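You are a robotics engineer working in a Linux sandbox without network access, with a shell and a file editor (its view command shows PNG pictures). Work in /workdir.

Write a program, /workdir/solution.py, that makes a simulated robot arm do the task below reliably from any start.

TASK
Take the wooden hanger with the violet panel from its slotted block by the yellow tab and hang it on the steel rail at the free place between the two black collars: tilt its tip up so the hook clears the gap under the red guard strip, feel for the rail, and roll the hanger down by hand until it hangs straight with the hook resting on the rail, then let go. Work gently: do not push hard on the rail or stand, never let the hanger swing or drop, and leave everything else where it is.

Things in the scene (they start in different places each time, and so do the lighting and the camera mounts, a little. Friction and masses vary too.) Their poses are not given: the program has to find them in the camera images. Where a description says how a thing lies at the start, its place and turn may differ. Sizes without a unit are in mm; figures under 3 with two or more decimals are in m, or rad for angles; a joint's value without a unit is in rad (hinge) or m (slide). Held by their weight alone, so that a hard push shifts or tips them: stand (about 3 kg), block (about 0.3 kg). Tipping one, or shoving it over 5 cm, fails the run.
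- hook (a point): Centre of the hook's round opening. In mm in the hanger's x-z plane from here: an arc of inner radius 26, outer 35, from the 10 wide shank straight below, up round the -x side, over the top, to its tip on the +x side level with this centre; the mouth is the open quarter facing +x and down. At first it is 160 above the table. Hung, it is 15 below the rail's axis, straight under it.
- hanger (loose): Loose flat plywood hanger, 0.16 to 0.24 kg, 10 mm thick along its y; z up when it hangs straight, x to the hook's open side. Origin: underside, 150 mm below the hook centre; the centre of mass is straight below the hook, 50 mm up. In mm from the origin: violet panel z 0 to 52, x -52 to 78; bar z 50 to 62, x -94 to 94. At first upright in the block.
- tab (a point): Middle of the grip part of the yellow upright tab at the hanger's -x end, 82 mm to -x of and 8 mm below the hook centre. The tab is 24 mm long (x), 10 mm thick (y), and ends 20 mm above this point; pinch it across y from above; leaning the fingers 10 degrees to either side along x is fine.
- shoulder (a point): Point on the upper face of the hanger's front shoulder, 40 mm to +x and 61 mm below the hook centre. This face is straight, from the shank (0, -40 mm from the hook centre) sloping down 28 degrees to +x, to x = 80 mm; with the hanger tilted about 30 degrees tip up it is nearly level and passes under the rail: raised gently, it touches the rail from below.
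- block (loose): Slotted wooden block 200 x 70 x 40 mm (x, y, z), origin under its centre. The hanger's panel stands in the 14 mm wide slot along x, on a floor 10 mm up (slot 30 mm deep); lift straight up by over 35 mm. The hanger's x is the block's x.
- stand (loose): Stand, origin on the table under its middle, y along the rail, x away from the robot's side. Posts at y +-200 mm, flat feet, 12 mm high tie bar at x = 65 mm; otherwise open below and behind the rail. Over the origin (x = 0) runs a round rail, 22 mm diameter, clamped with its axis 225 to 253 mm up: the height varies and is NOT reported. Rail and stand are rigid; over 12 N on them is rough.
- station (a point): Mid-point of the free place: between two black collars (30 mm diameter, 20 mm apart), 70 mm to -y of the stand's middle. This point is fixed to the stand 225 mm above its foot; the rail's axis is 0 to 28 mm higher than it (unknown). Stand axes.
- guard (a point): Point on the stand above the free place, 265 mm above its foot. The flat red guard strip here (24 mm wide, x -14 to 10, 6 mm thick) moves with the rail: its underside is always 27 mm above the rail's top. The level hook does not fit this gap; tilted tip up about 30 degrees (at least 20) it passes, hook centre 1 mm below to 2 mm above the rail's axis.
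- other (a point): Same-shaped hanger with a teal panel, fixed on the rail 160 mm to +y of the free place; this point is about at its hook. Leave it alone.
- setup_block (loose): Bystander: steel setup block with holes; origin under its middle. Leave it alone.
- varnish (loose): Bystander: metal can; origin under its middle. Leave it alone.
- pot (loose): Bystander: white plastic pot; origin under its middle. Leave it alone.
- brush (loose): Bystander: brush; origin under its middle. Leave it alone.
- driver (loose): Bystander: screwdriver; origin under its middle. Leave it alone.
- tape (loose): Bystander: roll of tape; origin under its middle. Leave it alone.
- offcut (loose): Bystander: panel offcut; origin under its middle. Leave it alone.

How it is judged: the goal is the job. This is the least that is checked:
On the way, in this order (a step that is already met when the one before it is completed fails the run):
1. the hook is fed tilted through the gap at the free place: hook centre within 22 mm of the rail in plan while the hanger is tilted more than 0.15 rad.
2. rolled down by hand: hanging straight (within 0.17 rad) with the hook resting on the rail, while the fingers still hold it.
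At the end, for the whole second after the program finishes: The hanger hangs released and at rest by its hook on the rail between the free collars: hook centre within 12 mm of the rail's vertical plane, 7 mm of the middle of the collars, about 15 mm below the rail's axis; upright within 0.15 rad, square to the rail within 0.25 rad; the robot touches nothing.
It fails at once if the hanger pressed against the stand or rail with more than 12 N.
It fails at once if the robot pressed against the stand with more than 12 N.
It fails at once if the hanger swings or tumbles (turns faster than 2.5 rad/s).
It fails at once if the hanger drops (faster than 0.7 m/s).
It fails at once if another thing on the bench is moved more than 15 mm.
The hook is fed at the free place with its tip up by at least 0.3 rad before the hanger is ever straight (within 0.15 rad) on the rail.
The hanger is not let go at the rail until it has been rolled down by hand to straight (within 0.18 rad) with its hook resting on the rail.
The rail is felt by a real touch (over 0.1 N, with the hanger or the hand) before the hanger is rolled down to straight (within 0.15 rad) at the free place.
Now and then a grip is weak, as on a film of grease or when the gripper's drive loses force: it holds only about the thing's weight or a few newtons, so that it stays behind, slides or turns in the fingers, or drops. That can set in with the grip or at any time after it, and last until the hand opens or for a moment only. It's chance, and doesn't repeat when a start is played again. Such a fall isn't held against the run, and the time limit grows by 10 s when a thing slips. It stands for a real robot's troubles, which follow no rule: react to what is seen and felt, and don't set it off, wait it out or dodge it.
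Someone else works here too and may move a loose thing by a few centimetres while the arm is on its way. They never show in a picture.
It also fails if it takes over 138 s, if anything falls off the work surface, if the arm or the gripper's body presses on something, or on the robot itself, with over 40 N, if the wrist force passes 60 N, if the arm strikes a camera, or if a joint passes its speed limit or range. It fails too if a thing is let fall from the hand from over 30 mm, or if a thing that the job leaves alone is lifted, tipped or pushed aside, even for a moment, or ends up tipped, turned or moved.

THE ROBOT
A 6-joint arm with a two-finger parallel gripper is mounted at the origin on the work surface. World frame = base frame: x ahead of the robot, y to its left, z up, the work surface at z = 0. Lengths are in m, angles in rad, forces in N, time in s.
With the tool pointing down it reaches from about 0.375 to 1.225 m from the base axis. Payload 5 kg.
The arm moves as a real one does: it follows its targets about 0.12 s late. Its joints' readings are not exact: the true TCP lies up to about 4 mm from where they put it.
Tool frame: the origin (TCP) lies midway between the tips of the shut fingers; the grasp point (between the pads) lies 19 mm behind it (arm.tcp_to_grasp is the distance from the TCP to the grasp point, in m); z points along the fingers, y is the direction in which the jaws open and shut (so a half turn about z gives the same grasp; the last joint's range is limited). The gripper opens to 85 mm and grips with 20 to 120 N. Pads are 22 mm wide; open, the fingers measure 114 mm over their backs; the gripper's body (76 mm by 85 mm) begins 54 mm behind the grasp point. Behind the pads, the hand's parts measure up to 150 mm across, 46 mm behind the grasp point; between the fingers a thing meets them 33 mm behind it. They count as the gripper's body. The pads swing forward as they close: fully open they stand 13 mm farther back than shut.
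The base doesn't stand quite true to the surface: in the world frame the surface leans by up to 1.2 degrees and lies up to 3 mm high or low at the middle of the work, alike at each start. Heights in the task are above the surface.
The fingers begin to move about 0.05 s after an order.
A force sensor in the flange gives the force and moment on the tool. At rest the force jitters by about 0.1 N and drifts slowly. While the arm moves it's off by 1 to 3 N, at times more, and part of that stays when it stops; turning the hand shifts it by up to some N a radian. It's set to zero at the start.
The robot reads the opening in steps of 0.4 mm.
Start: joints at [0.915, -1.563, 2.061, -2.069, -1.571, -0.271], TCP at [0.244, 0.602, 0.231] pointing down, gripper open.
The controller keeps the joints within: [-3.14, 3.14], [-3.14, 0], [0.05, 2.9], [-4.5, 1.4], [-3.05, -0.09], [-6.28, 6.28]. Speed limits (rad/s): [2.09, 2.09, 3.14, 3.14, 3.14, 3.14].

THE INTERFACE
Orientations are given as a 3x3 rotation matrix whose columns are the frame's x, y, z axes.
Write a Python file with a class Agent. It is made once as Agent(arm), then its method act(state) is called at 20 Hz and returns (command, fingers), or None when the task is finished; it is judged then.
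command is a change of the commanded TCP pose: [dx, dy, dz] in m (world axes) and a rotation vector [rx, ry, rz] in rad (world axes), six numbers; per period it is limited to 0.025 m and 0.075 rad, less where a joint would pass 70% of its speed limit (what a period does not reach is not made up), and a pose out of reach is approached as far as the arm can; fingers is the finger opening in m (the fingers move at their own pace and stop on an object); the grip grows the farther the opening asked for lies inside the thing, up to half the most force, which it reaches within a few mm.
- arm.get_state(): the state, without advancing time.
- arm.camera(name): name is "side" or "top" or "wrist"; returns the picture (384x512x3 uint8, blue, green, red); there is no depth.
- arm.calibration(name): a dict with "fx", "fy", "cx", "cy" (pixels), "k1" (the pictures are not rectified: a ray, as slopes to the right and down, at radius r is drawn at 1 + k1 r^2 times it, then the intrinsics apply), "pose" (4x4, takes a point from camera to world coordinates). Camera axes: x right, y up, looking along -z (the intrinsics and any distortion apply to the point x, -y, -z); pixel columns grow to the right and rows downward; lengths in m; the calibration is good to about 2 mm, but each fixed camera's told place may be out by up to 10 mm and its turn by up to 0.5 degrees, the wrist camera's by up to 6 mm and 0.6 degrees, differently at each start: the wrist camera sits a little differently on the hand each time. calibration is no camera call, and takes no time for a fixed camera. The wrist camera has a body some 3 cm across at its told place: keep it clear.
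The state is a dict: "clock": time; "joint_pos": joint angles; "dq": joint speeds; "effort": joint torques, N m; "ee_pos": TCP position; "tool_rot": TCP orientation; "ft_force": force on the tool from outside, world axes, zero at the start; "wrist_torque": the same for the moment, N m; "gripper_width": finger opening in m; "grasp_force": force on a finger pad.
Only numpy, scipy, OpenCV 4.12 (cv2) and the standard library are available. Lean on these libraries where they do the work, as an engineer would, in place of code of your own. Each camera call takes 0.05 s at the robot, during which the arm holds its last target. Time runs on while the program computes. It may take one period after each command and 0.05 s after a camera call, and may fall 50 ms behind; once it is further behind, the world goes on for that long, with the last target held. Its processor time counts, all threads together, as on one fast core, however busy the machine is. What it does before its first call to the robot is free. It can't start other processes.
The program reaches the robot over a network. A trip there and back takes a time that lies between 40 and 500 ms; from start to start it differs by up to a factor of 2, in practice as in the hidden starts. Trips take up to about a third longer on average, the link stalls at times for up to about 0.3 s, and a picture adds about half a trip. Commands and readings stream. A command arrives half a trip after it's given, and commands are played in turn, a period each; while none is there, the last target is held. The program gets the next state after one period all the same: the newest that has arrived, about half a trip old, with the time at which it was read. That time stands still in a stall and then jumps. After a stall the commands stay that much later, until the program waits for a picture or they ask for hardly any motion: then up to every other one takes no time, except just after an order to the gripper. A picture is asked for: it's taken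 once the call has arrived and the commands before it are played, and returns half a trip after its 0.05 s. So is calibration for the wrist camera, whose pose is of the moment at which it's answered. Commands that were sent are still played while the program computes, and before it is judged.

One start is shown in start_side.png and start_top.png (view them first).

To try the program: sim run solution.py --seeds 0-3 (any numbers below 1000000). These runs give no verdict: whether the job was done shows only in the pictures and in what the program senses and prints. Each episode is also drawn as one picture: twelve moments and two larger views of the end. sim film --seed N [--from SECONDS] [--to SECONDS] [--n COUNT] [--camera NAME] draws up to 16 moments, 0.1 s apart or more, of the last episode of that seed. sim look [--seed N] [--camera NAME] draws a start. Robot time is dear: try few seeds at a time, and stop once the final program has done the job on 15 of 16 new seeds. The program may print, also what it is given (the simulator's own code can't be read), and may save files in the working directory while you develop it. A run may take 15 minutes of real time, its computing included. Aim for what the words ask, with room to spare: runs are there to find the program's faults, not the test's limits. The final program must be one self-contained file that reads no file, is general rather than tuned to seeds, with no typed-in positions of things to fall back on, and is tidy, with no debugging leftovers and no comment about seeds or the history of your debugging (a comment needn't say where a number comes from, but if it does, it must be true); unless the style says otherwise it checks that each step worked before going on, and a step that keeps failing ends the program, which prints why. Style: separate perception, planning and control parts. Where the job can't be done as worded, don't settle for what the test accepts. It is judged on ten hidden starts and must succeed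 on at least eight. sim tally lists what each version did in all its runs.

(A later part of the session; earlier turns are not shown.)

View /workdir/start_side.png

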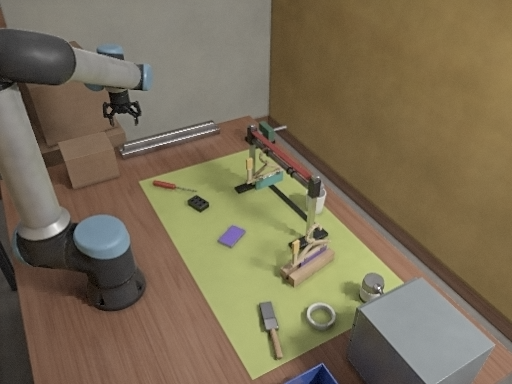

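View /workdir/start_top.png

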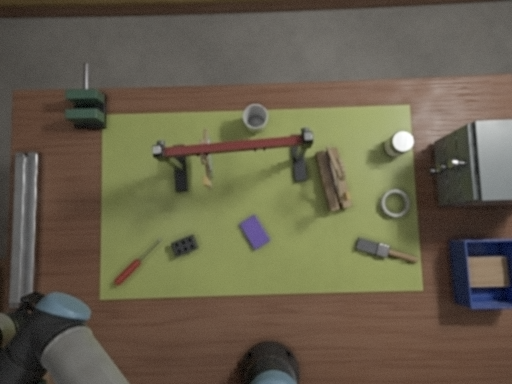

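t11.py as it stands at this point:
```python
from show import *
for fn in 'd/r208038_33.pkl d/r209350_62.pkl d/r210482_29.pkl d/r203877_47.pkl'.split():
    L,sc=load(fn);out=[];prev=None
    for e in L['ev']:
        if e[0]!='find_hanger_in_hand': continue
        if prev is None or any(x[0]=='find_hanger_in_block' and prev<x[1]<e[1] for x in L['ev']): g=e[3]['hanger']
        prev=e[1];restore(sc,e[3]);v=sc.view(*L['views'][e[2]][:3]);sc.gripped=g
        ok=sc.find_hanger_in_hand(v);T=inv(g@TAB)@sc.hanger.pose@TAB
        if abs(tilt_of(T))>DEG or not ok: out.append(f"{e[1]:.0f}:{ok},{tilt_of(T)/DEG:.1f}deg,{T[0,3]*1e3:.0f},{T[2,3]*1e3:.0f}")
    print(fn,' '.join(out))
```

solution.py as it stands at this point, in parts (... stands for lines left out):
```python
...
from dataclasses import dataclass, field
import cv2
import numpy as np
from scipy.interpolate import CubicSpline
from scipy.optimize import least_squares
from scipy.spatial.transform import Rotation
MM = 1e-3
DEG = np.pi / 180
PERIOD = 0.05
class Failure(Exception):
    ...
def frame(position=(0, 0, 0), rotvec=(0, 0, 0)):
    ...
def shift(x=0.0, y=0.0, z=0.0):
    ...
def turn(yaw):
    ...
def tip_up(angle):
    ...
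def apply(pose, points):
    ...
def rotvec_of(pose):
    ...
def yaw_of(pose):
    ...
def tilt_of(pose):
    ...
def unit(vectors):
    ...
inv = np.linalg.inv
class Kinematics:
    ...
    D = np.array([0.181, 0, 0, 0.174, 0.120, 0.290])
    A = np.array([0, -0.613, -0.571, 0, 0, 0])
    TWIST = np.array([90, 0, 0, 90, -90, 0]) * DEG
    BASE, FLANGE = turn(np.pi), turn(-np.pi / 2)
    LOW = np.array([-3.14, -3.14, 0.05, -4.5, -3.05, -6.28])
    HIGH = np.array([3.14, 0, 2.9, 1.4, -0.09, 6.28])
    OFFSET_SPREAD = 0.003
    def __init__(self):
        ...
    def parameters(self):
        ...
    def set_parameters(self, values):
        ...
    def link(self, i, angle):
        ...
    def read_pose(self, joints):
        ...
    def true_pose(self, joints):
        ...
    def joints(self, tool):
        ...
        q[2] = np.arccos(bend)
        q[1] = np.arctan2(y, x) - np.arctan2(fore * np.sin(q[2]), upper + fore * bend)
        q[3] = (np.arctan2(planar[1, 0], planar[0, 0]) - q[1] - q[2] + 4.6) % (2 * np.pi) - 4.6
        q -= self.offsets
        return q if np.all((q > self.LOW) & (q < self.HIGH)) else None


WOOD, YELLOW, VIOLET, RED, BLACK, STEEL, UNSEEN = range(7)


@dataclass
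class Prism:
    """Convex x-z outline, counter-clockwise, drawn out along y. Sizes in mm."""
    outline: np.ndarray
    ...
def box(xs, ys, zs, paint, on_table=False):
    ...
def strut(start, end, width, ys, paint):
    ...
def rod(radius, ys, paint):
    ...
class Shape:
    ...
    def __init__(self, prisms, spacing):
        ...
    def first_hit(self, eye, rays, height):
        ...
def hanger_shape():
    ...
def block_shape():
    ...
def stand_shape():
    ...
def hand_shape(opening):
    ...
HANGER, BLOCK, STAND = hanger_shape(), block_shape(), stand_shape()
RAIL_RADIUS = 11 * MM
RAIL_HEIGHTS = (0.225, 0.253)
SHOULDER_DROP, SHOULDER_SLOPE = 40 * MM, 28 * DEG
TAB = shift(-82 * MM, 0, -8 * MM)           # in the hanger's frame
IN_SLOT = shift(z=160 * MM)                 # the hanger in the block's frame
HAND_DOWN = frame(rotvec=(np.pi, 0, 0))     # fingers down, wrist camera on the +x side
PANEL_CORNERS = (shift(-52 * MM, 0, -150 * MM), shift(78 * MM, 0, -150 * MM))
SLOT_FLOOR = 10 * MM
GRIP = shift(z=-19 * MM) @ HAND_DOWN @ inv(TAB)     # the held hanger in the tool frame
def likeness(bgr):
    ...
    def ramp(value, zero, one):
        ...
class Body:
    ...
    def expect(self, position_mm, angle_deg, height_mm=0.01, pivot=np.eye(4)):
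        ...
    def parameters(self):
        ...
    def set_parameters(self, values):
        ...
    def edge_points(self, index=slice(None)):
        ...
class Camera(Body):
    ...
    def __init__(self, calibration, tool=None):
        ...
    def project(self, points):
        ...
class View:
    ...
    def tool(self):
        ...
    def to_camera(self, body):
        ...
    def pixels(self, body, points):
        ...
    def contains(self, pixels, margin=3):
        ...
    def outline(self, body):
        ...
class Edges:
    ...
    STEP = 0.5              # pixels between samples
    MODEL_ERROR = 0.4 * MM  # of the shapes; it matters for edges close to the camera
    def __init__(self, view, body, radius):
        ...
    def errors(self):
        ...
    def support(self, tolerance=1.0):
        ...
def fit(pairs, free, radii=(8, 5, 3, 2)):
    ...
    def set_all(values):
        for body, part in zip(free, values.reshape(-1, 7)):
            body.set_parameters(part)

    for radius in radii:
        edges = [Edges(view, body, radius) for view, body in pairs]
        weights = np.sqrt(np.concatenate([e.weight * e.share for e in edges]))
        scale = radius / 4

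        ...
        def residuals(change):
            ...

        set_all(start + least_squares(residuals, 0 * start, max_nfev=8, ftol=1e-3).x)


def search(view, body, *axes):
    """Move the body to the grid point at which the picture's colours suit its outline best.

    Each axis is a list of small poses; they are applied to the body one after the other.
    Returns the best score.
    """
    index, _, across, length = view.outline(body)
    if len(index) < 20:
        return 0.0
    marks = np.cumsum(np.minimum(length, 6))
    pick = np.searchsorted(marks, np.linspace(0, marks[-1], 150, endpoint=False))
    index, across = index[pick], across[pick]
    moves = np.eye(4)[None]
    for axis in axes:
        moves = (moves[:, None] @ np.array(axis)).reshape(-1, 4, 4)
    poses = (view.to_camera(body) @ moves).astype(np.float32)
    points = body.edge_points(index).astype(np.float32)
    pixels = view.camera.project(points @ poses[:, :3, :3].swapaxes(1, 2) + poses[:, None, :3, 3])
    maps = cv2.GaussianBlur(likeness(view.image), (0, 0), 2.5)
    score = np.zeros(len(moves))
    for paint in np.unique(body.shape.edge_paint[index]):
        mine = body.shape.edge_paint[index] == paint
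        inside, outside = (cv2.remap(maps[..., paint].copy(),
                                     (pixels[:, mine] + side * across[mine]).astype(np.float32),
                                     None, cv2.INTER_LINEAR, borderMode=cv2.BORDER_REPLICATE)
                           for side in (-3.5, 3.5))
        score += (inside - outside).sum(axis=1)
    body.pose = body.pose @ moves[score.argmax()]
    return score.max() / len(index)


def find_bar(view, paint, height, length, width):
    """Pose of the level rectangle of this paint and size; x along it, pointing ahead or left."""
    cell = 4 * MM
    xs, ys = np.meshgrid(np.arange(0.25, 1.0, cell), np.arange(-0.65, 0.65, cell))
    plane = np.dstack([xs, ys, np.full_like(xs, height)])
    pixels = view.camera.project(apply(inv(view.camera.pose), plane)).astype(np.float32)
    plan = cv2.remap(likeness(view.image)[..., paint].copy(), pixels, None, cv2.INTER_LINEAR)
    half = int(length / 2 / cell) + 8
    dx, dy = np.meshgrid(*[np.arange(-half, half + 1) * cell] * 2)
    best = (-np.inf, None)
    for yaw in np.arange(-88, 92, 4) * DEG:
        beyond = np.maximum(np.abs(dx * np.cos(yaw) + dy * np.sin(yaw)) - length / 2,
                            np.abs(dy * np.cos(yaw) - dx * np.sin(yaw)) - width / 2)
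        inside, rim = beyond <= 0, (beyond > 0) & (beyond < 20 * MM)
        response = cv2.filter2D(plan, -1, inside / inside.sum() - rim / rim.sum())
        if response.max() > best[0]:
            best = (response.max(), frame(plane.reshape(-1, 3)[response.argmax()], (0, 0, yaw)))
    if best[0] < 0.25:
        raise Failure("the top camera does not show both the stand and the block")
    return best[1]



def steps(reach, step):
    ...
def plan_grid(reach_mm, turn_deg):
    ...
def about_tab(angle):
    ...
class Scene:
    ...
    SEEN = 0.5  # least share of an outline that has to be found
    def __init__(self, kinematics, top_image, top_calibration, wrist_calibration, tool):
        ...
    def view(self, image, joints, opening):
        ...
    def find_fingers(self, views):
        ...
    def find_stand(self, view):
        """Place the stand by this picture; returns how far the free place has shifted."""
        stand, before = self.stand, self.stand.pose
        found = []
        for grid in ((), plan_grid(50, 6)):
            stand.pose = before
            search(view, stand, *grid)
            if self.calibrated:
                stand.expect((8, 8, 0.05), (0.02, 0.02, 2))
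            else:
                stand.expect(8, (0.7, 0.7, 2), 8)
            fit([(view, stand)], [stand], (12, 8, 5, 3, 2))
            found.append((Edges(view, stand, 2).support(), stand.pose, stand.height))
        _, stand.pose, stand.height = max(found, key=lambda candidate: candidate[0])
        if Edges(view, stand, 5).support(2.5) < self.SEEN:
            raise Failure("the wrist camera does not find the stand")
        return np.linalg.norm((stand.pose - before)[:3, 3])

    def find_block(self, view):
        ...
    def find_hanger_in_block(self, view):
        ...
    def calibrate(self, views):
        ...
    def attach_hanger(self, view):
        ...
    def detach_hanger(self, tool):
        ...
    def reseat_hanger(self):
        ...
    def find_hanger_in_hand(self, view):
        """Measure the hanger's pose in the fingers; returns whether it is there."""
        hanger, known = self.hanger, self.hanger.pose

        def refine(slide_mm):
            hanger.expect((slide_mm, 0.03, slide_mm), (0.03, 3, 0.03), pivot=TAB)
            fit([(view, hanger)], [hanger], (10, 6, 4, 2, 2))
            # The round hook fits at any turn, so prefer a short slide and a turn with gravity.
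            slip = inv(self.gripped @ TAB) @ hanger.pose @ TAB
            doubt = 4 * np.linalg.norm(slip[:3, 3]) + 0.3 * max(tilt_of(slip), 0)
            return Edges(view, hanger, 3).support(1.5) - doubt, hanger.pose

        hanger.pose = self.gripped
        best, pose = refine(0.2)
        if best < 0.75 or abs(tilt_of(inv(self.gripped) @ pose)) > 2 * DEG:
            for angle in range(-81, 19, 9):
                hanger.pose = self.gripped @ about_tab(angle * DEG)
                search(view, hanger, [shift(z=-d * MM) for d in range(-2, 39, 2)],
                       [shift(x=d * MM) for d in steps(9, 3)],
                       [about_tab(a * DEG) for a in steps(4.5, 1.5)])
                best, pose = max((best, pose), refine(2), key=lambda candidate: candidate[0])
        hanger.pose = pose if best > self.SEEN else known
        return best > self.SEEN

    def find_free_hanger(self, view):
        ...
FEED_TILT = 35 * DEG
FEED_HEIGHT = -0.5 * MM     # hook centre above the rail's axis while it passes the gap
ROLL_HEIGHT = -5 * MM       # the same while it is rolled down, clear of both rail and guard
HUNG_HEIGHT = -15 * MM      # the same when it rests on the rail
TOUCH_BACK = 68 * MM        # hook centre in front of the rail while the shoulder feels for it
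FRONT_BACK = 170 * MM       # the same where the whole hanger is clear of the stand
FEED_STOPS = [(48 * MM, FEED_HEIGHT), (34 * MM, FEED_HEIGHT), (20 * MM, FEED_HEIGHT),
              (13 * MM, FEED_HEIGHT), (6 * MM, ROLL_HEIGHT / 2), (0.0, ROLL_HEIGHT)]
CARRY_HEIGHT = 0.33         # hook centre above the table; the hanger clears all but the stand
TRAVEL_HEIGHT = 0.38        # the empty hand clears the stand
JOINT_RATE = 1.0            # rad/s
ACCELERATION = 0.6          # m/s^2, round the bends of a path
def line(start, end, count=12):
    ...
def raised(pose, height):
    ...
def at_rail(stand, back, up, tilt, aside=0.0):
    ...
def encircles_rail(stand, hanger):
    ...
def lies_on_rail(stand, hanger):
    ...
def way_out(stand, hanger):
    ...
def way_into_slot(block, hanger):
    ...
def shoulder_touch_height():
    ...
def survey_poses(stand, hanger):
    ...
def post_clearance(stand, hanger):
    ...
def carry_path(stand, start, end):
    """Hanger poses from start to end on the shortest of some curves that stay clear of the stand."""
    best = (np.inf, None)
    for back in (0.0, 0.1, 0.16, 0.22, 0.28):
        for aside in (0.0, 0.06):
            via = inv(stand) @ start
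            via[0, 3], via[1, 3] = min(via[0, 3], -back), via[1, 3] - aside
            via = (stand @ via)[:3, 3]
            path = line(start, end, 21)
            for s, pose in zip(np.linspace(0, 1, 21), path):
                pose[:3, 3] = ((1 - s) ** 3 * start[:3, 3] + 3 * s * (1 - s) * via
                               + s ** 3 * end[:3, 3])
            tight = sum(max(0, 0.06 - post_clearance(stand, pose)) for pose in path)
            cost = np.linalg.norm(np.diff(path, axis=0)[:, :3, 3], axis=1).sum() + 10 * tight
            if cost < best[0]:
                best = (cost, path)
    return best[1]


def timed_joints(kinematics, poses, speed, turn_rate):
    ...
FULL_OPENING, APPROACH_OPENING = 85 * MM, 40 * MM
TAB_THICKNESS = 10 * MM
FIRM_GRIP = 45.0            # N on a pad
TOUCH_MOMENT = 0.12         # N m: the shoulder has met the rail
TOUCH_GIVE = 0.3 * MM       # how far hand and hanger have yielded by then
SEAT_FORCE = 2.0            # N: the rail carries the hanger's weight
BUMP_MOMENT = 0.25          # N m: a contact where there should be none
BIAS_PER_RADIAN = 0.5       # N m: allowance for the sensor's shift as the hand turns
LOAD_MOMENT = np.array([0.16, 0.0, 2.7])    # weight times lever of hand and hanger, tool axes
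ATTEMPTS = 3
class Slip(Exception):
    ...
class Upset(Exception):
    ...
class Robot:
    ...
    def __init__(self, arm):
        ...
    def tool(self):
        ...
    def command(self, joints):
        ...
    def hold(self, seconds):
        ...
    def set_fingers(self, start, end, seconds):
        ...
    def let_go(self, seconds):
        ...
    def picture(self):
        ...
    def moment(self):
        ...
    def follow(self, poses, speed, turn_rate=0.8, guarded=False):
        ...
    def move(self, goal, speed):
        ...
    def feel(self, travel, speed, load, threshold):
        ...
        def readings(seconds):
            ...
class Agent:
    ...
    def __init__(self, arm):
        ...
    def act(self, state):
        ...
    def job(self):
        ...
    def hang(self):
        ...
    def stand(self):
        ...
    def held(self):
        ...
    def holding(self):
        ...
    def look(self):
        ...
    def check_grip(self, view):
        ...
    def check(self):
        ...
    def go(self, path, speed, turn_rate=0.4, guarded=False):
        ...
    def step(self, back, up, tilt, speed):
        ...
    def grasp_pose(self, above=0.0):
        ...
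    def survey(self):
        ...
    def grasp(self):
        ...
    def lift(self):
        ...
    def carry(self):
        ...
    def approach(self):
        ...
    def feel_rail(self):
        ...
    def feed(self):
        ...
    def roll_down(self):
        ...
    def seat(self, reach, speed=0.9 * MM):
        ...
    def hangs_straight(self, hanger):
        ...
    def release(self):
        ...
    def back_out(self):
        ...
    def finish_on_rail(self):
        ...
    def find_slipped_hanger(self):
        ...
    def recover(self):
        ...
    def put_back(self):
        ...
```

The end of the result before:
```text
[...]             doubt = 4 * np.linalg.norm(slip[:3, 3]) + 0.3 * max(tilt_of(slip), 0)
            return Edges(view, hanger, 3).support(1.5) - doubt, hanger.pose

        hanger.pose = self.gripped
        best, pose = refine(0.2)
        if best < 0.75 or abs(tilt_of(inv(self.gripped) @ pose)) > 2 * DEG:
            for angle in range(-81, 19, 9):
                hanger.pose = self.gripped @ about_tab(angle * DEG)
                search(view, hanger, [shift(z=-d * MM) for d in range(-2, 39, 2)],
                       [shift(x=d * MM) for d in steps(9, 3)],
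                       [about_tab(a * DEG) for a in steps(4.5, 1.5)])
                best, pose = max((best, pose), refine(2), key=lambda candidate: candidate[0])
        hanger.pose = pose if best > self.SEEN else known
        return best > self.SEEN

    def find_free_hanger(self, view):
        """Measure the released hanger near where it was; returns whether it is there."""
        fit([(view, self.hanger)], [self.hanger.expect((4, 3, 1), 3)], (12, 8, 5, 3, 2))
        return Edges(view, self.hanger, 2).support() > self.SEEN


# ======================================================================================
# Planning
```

```bash
cd /workdir; python3 - <<'E'
s=open('solution.py').read()
def rep(a,b):
    global s
    assert s.count(a)==1,(s.count(a),a); s=s.replace(a,b)
rep('''            doubt = 4 * np.linalg.norm(slip[:3, 3]) + 0.3 * max(tilt_of(slip), 0)
            return Edges(view, hanger, 3).support(1.5) - doubt, hanger.pose
''','''            doubt = 4 * max(np.linalg.norm(slip[:3, 3]) - 12 * MM, 0) + 0.3 * max(tilt_of(slip), 0)
            edges = Edges(view, hanger, 3)
            return (edges.support(0.7) + edges.support(1.5)) / 2 - doubt, hanger.pose
''')
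rep("if best < 0.75 or","if best < 0.62 or")
rep("one after the other.\n    Returns the best score.\n","one after the other.\n")
rep("        return 0.0\n","        return\n"); rep("    return score.max() / len(index)\n","")
rep("    return best[1]\n\n\n\ndef steps","    return best[1]\n\n\ndef steps")
rep("        scale = radius / 4\n\n","        scale = radius / 4\n")
rep("WOOD, YELLOW, VIOLET, RED, BLACK, STEEL, UNSEEN = range(7)","# Paints. An UNSEEN part is not looked for in pictures; it only hides what lies behind it.\nWOOD, YELLOW, VIOLET, RED, BLACK, STEEL, UNSEEN = range(7)")
rep("on the shortest of some curves that stay clear of the stand.","on the shortest of some curves that clear the stand.")
rep("        for grid in ((), plan_grid(50, 6)):\n","        for grid in ((), plan_grid(50, 6)):     # where it was, and anywhere near\n")
open('solution.py','w').write(s)
E
OMP_NUM_THREADS=1 python3 t11.py; awk 'length>100{print FNR}' solution.py; md5sum solution.py; sim run solution.py --seeds 2000-2005
```

```text
d/r208038_33.pkl 53:True,-8.5deg,-1,0 63:True,-9.4deg,-0,-0 80:True,-9.7deg,-2,-2
d/r209350_62.pkl 37:True,-51.7deg,-10,-2 44:True,-51.3deg,-11,-3 48:True,-54.4deg,-7,-0
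d/r210482_29.pkl 24:True,-20.3deg,-0,-1
d/r203877_47.pkl 29:True,-42.5deg,-7,-7 34:True,-43.4deg,-8,-7 38:True,-42.2deg,-7,-7
75baa8e68fa88d6ed9d8b4b32b55ab30  solution.py
seed 2000: ran (76.76 s, 6.03 s of it while the program computed)
  peaks (forces smoothed over 0.04 s; joint_speed as a share of its limit): {'wrist_N': 3.75, 'joint_speed': 0.4}; upsets: ['stand was moved 18 mm at 30.5 s']
  printed:
    Backing out: the stand has been moved
    The hanger hangs at the free place: hook centre at [  0.1  -0.5 -15.4] mm from the rail's axis, tilted 0.3 degrees.
seed 2001: ran (73.67 s, 5.95 s of it while the program computed)
  peaks (forces smoothed over 0.04 s; joint_speed as a share of its limit): {'wrist_N': 3.52, 'joint_speed': 0.3}
  printed:
    The hanger hangs at the free place: hook centre at [ -0.    1.2 -14.8] mm from the rail's axis, tilted 0.1 degrees.
seed 2002: ran (80.11 s, 5.78 s of it while the program computed)
  peaks (forces smoothed over 0.04 s; joint_speed as a share of its limit): {'wrist_N': 4.12, 'joint_speed': 0.45}
  printed:
    The hanger hangs at the free place: hook centre at [ -0.3  -1.5 -15.5] mm from the rail's axis, tilted 0.8 degrees.
seed 2003: ran (94.62 s, 6.8 s of it while the program computed)
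  peaks (forces smoothed over 0.04 s; joint_speed as a share of its limit): {'wrist_N': 3.77, 'joint_speed': 0.31}
  printed:
    Taking a new grip: the grip is weak
    The hanger hangs at the free place: hook centre at [ -0.4  -0.9 -15.7] mm from the rail's axis, tilted 0.0 degrees.
seed 2004: ran (80.49 s, 6.12 s of it while the program computed)
  peaks (forces smoothed over 0.04 s; joint_speed as a share of its limit): {'wrist_N': 4.08, 'joint_speed': 0.34}; upsets: ['stand was moved 35 mm at 32.9 s']
  printed:
    The hanger hangs at the free place: hook centre at [  0.1  -0.5 -15.9] mm from the rail's axis, tilted 0.1 degrees.
seed 2005: ran (93.97 s, 7.38 s of it while the program computed)
  peaks (forces smoothed over 0.04 s; joint_speed as a share of its limit): {'wrist_N': 4.26, 'joint_speed': 0.37}; upsets: ['stand was moved 27 mm at 58.2 s']
  printed:
    Taking a new grip: the fingers are empty
    Backing out: the stand has been moved
    The hanger hangs at the free place: hook centre at [ -0.7  -0.3 -15.6] mm from the rail's axis, tilted -0.2 degrees.
seed 2000 drawn, picture: /workdir/pics/film_32_2000.png
seed 2001 drawn, picture: /workdir/pics/film_32_2001.png
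seed 2002 drawn, picture: /workdir/pics/film_32_2002.png
seed 2003 drawn, picture: /workdir/pics/film_32_2003.png
seed 2004 drawn, picture: /workdir/pics/film_32_2004.png
seed 2005 drawn, picture: /workdir/pics/film_32_2005.png
6 run
```

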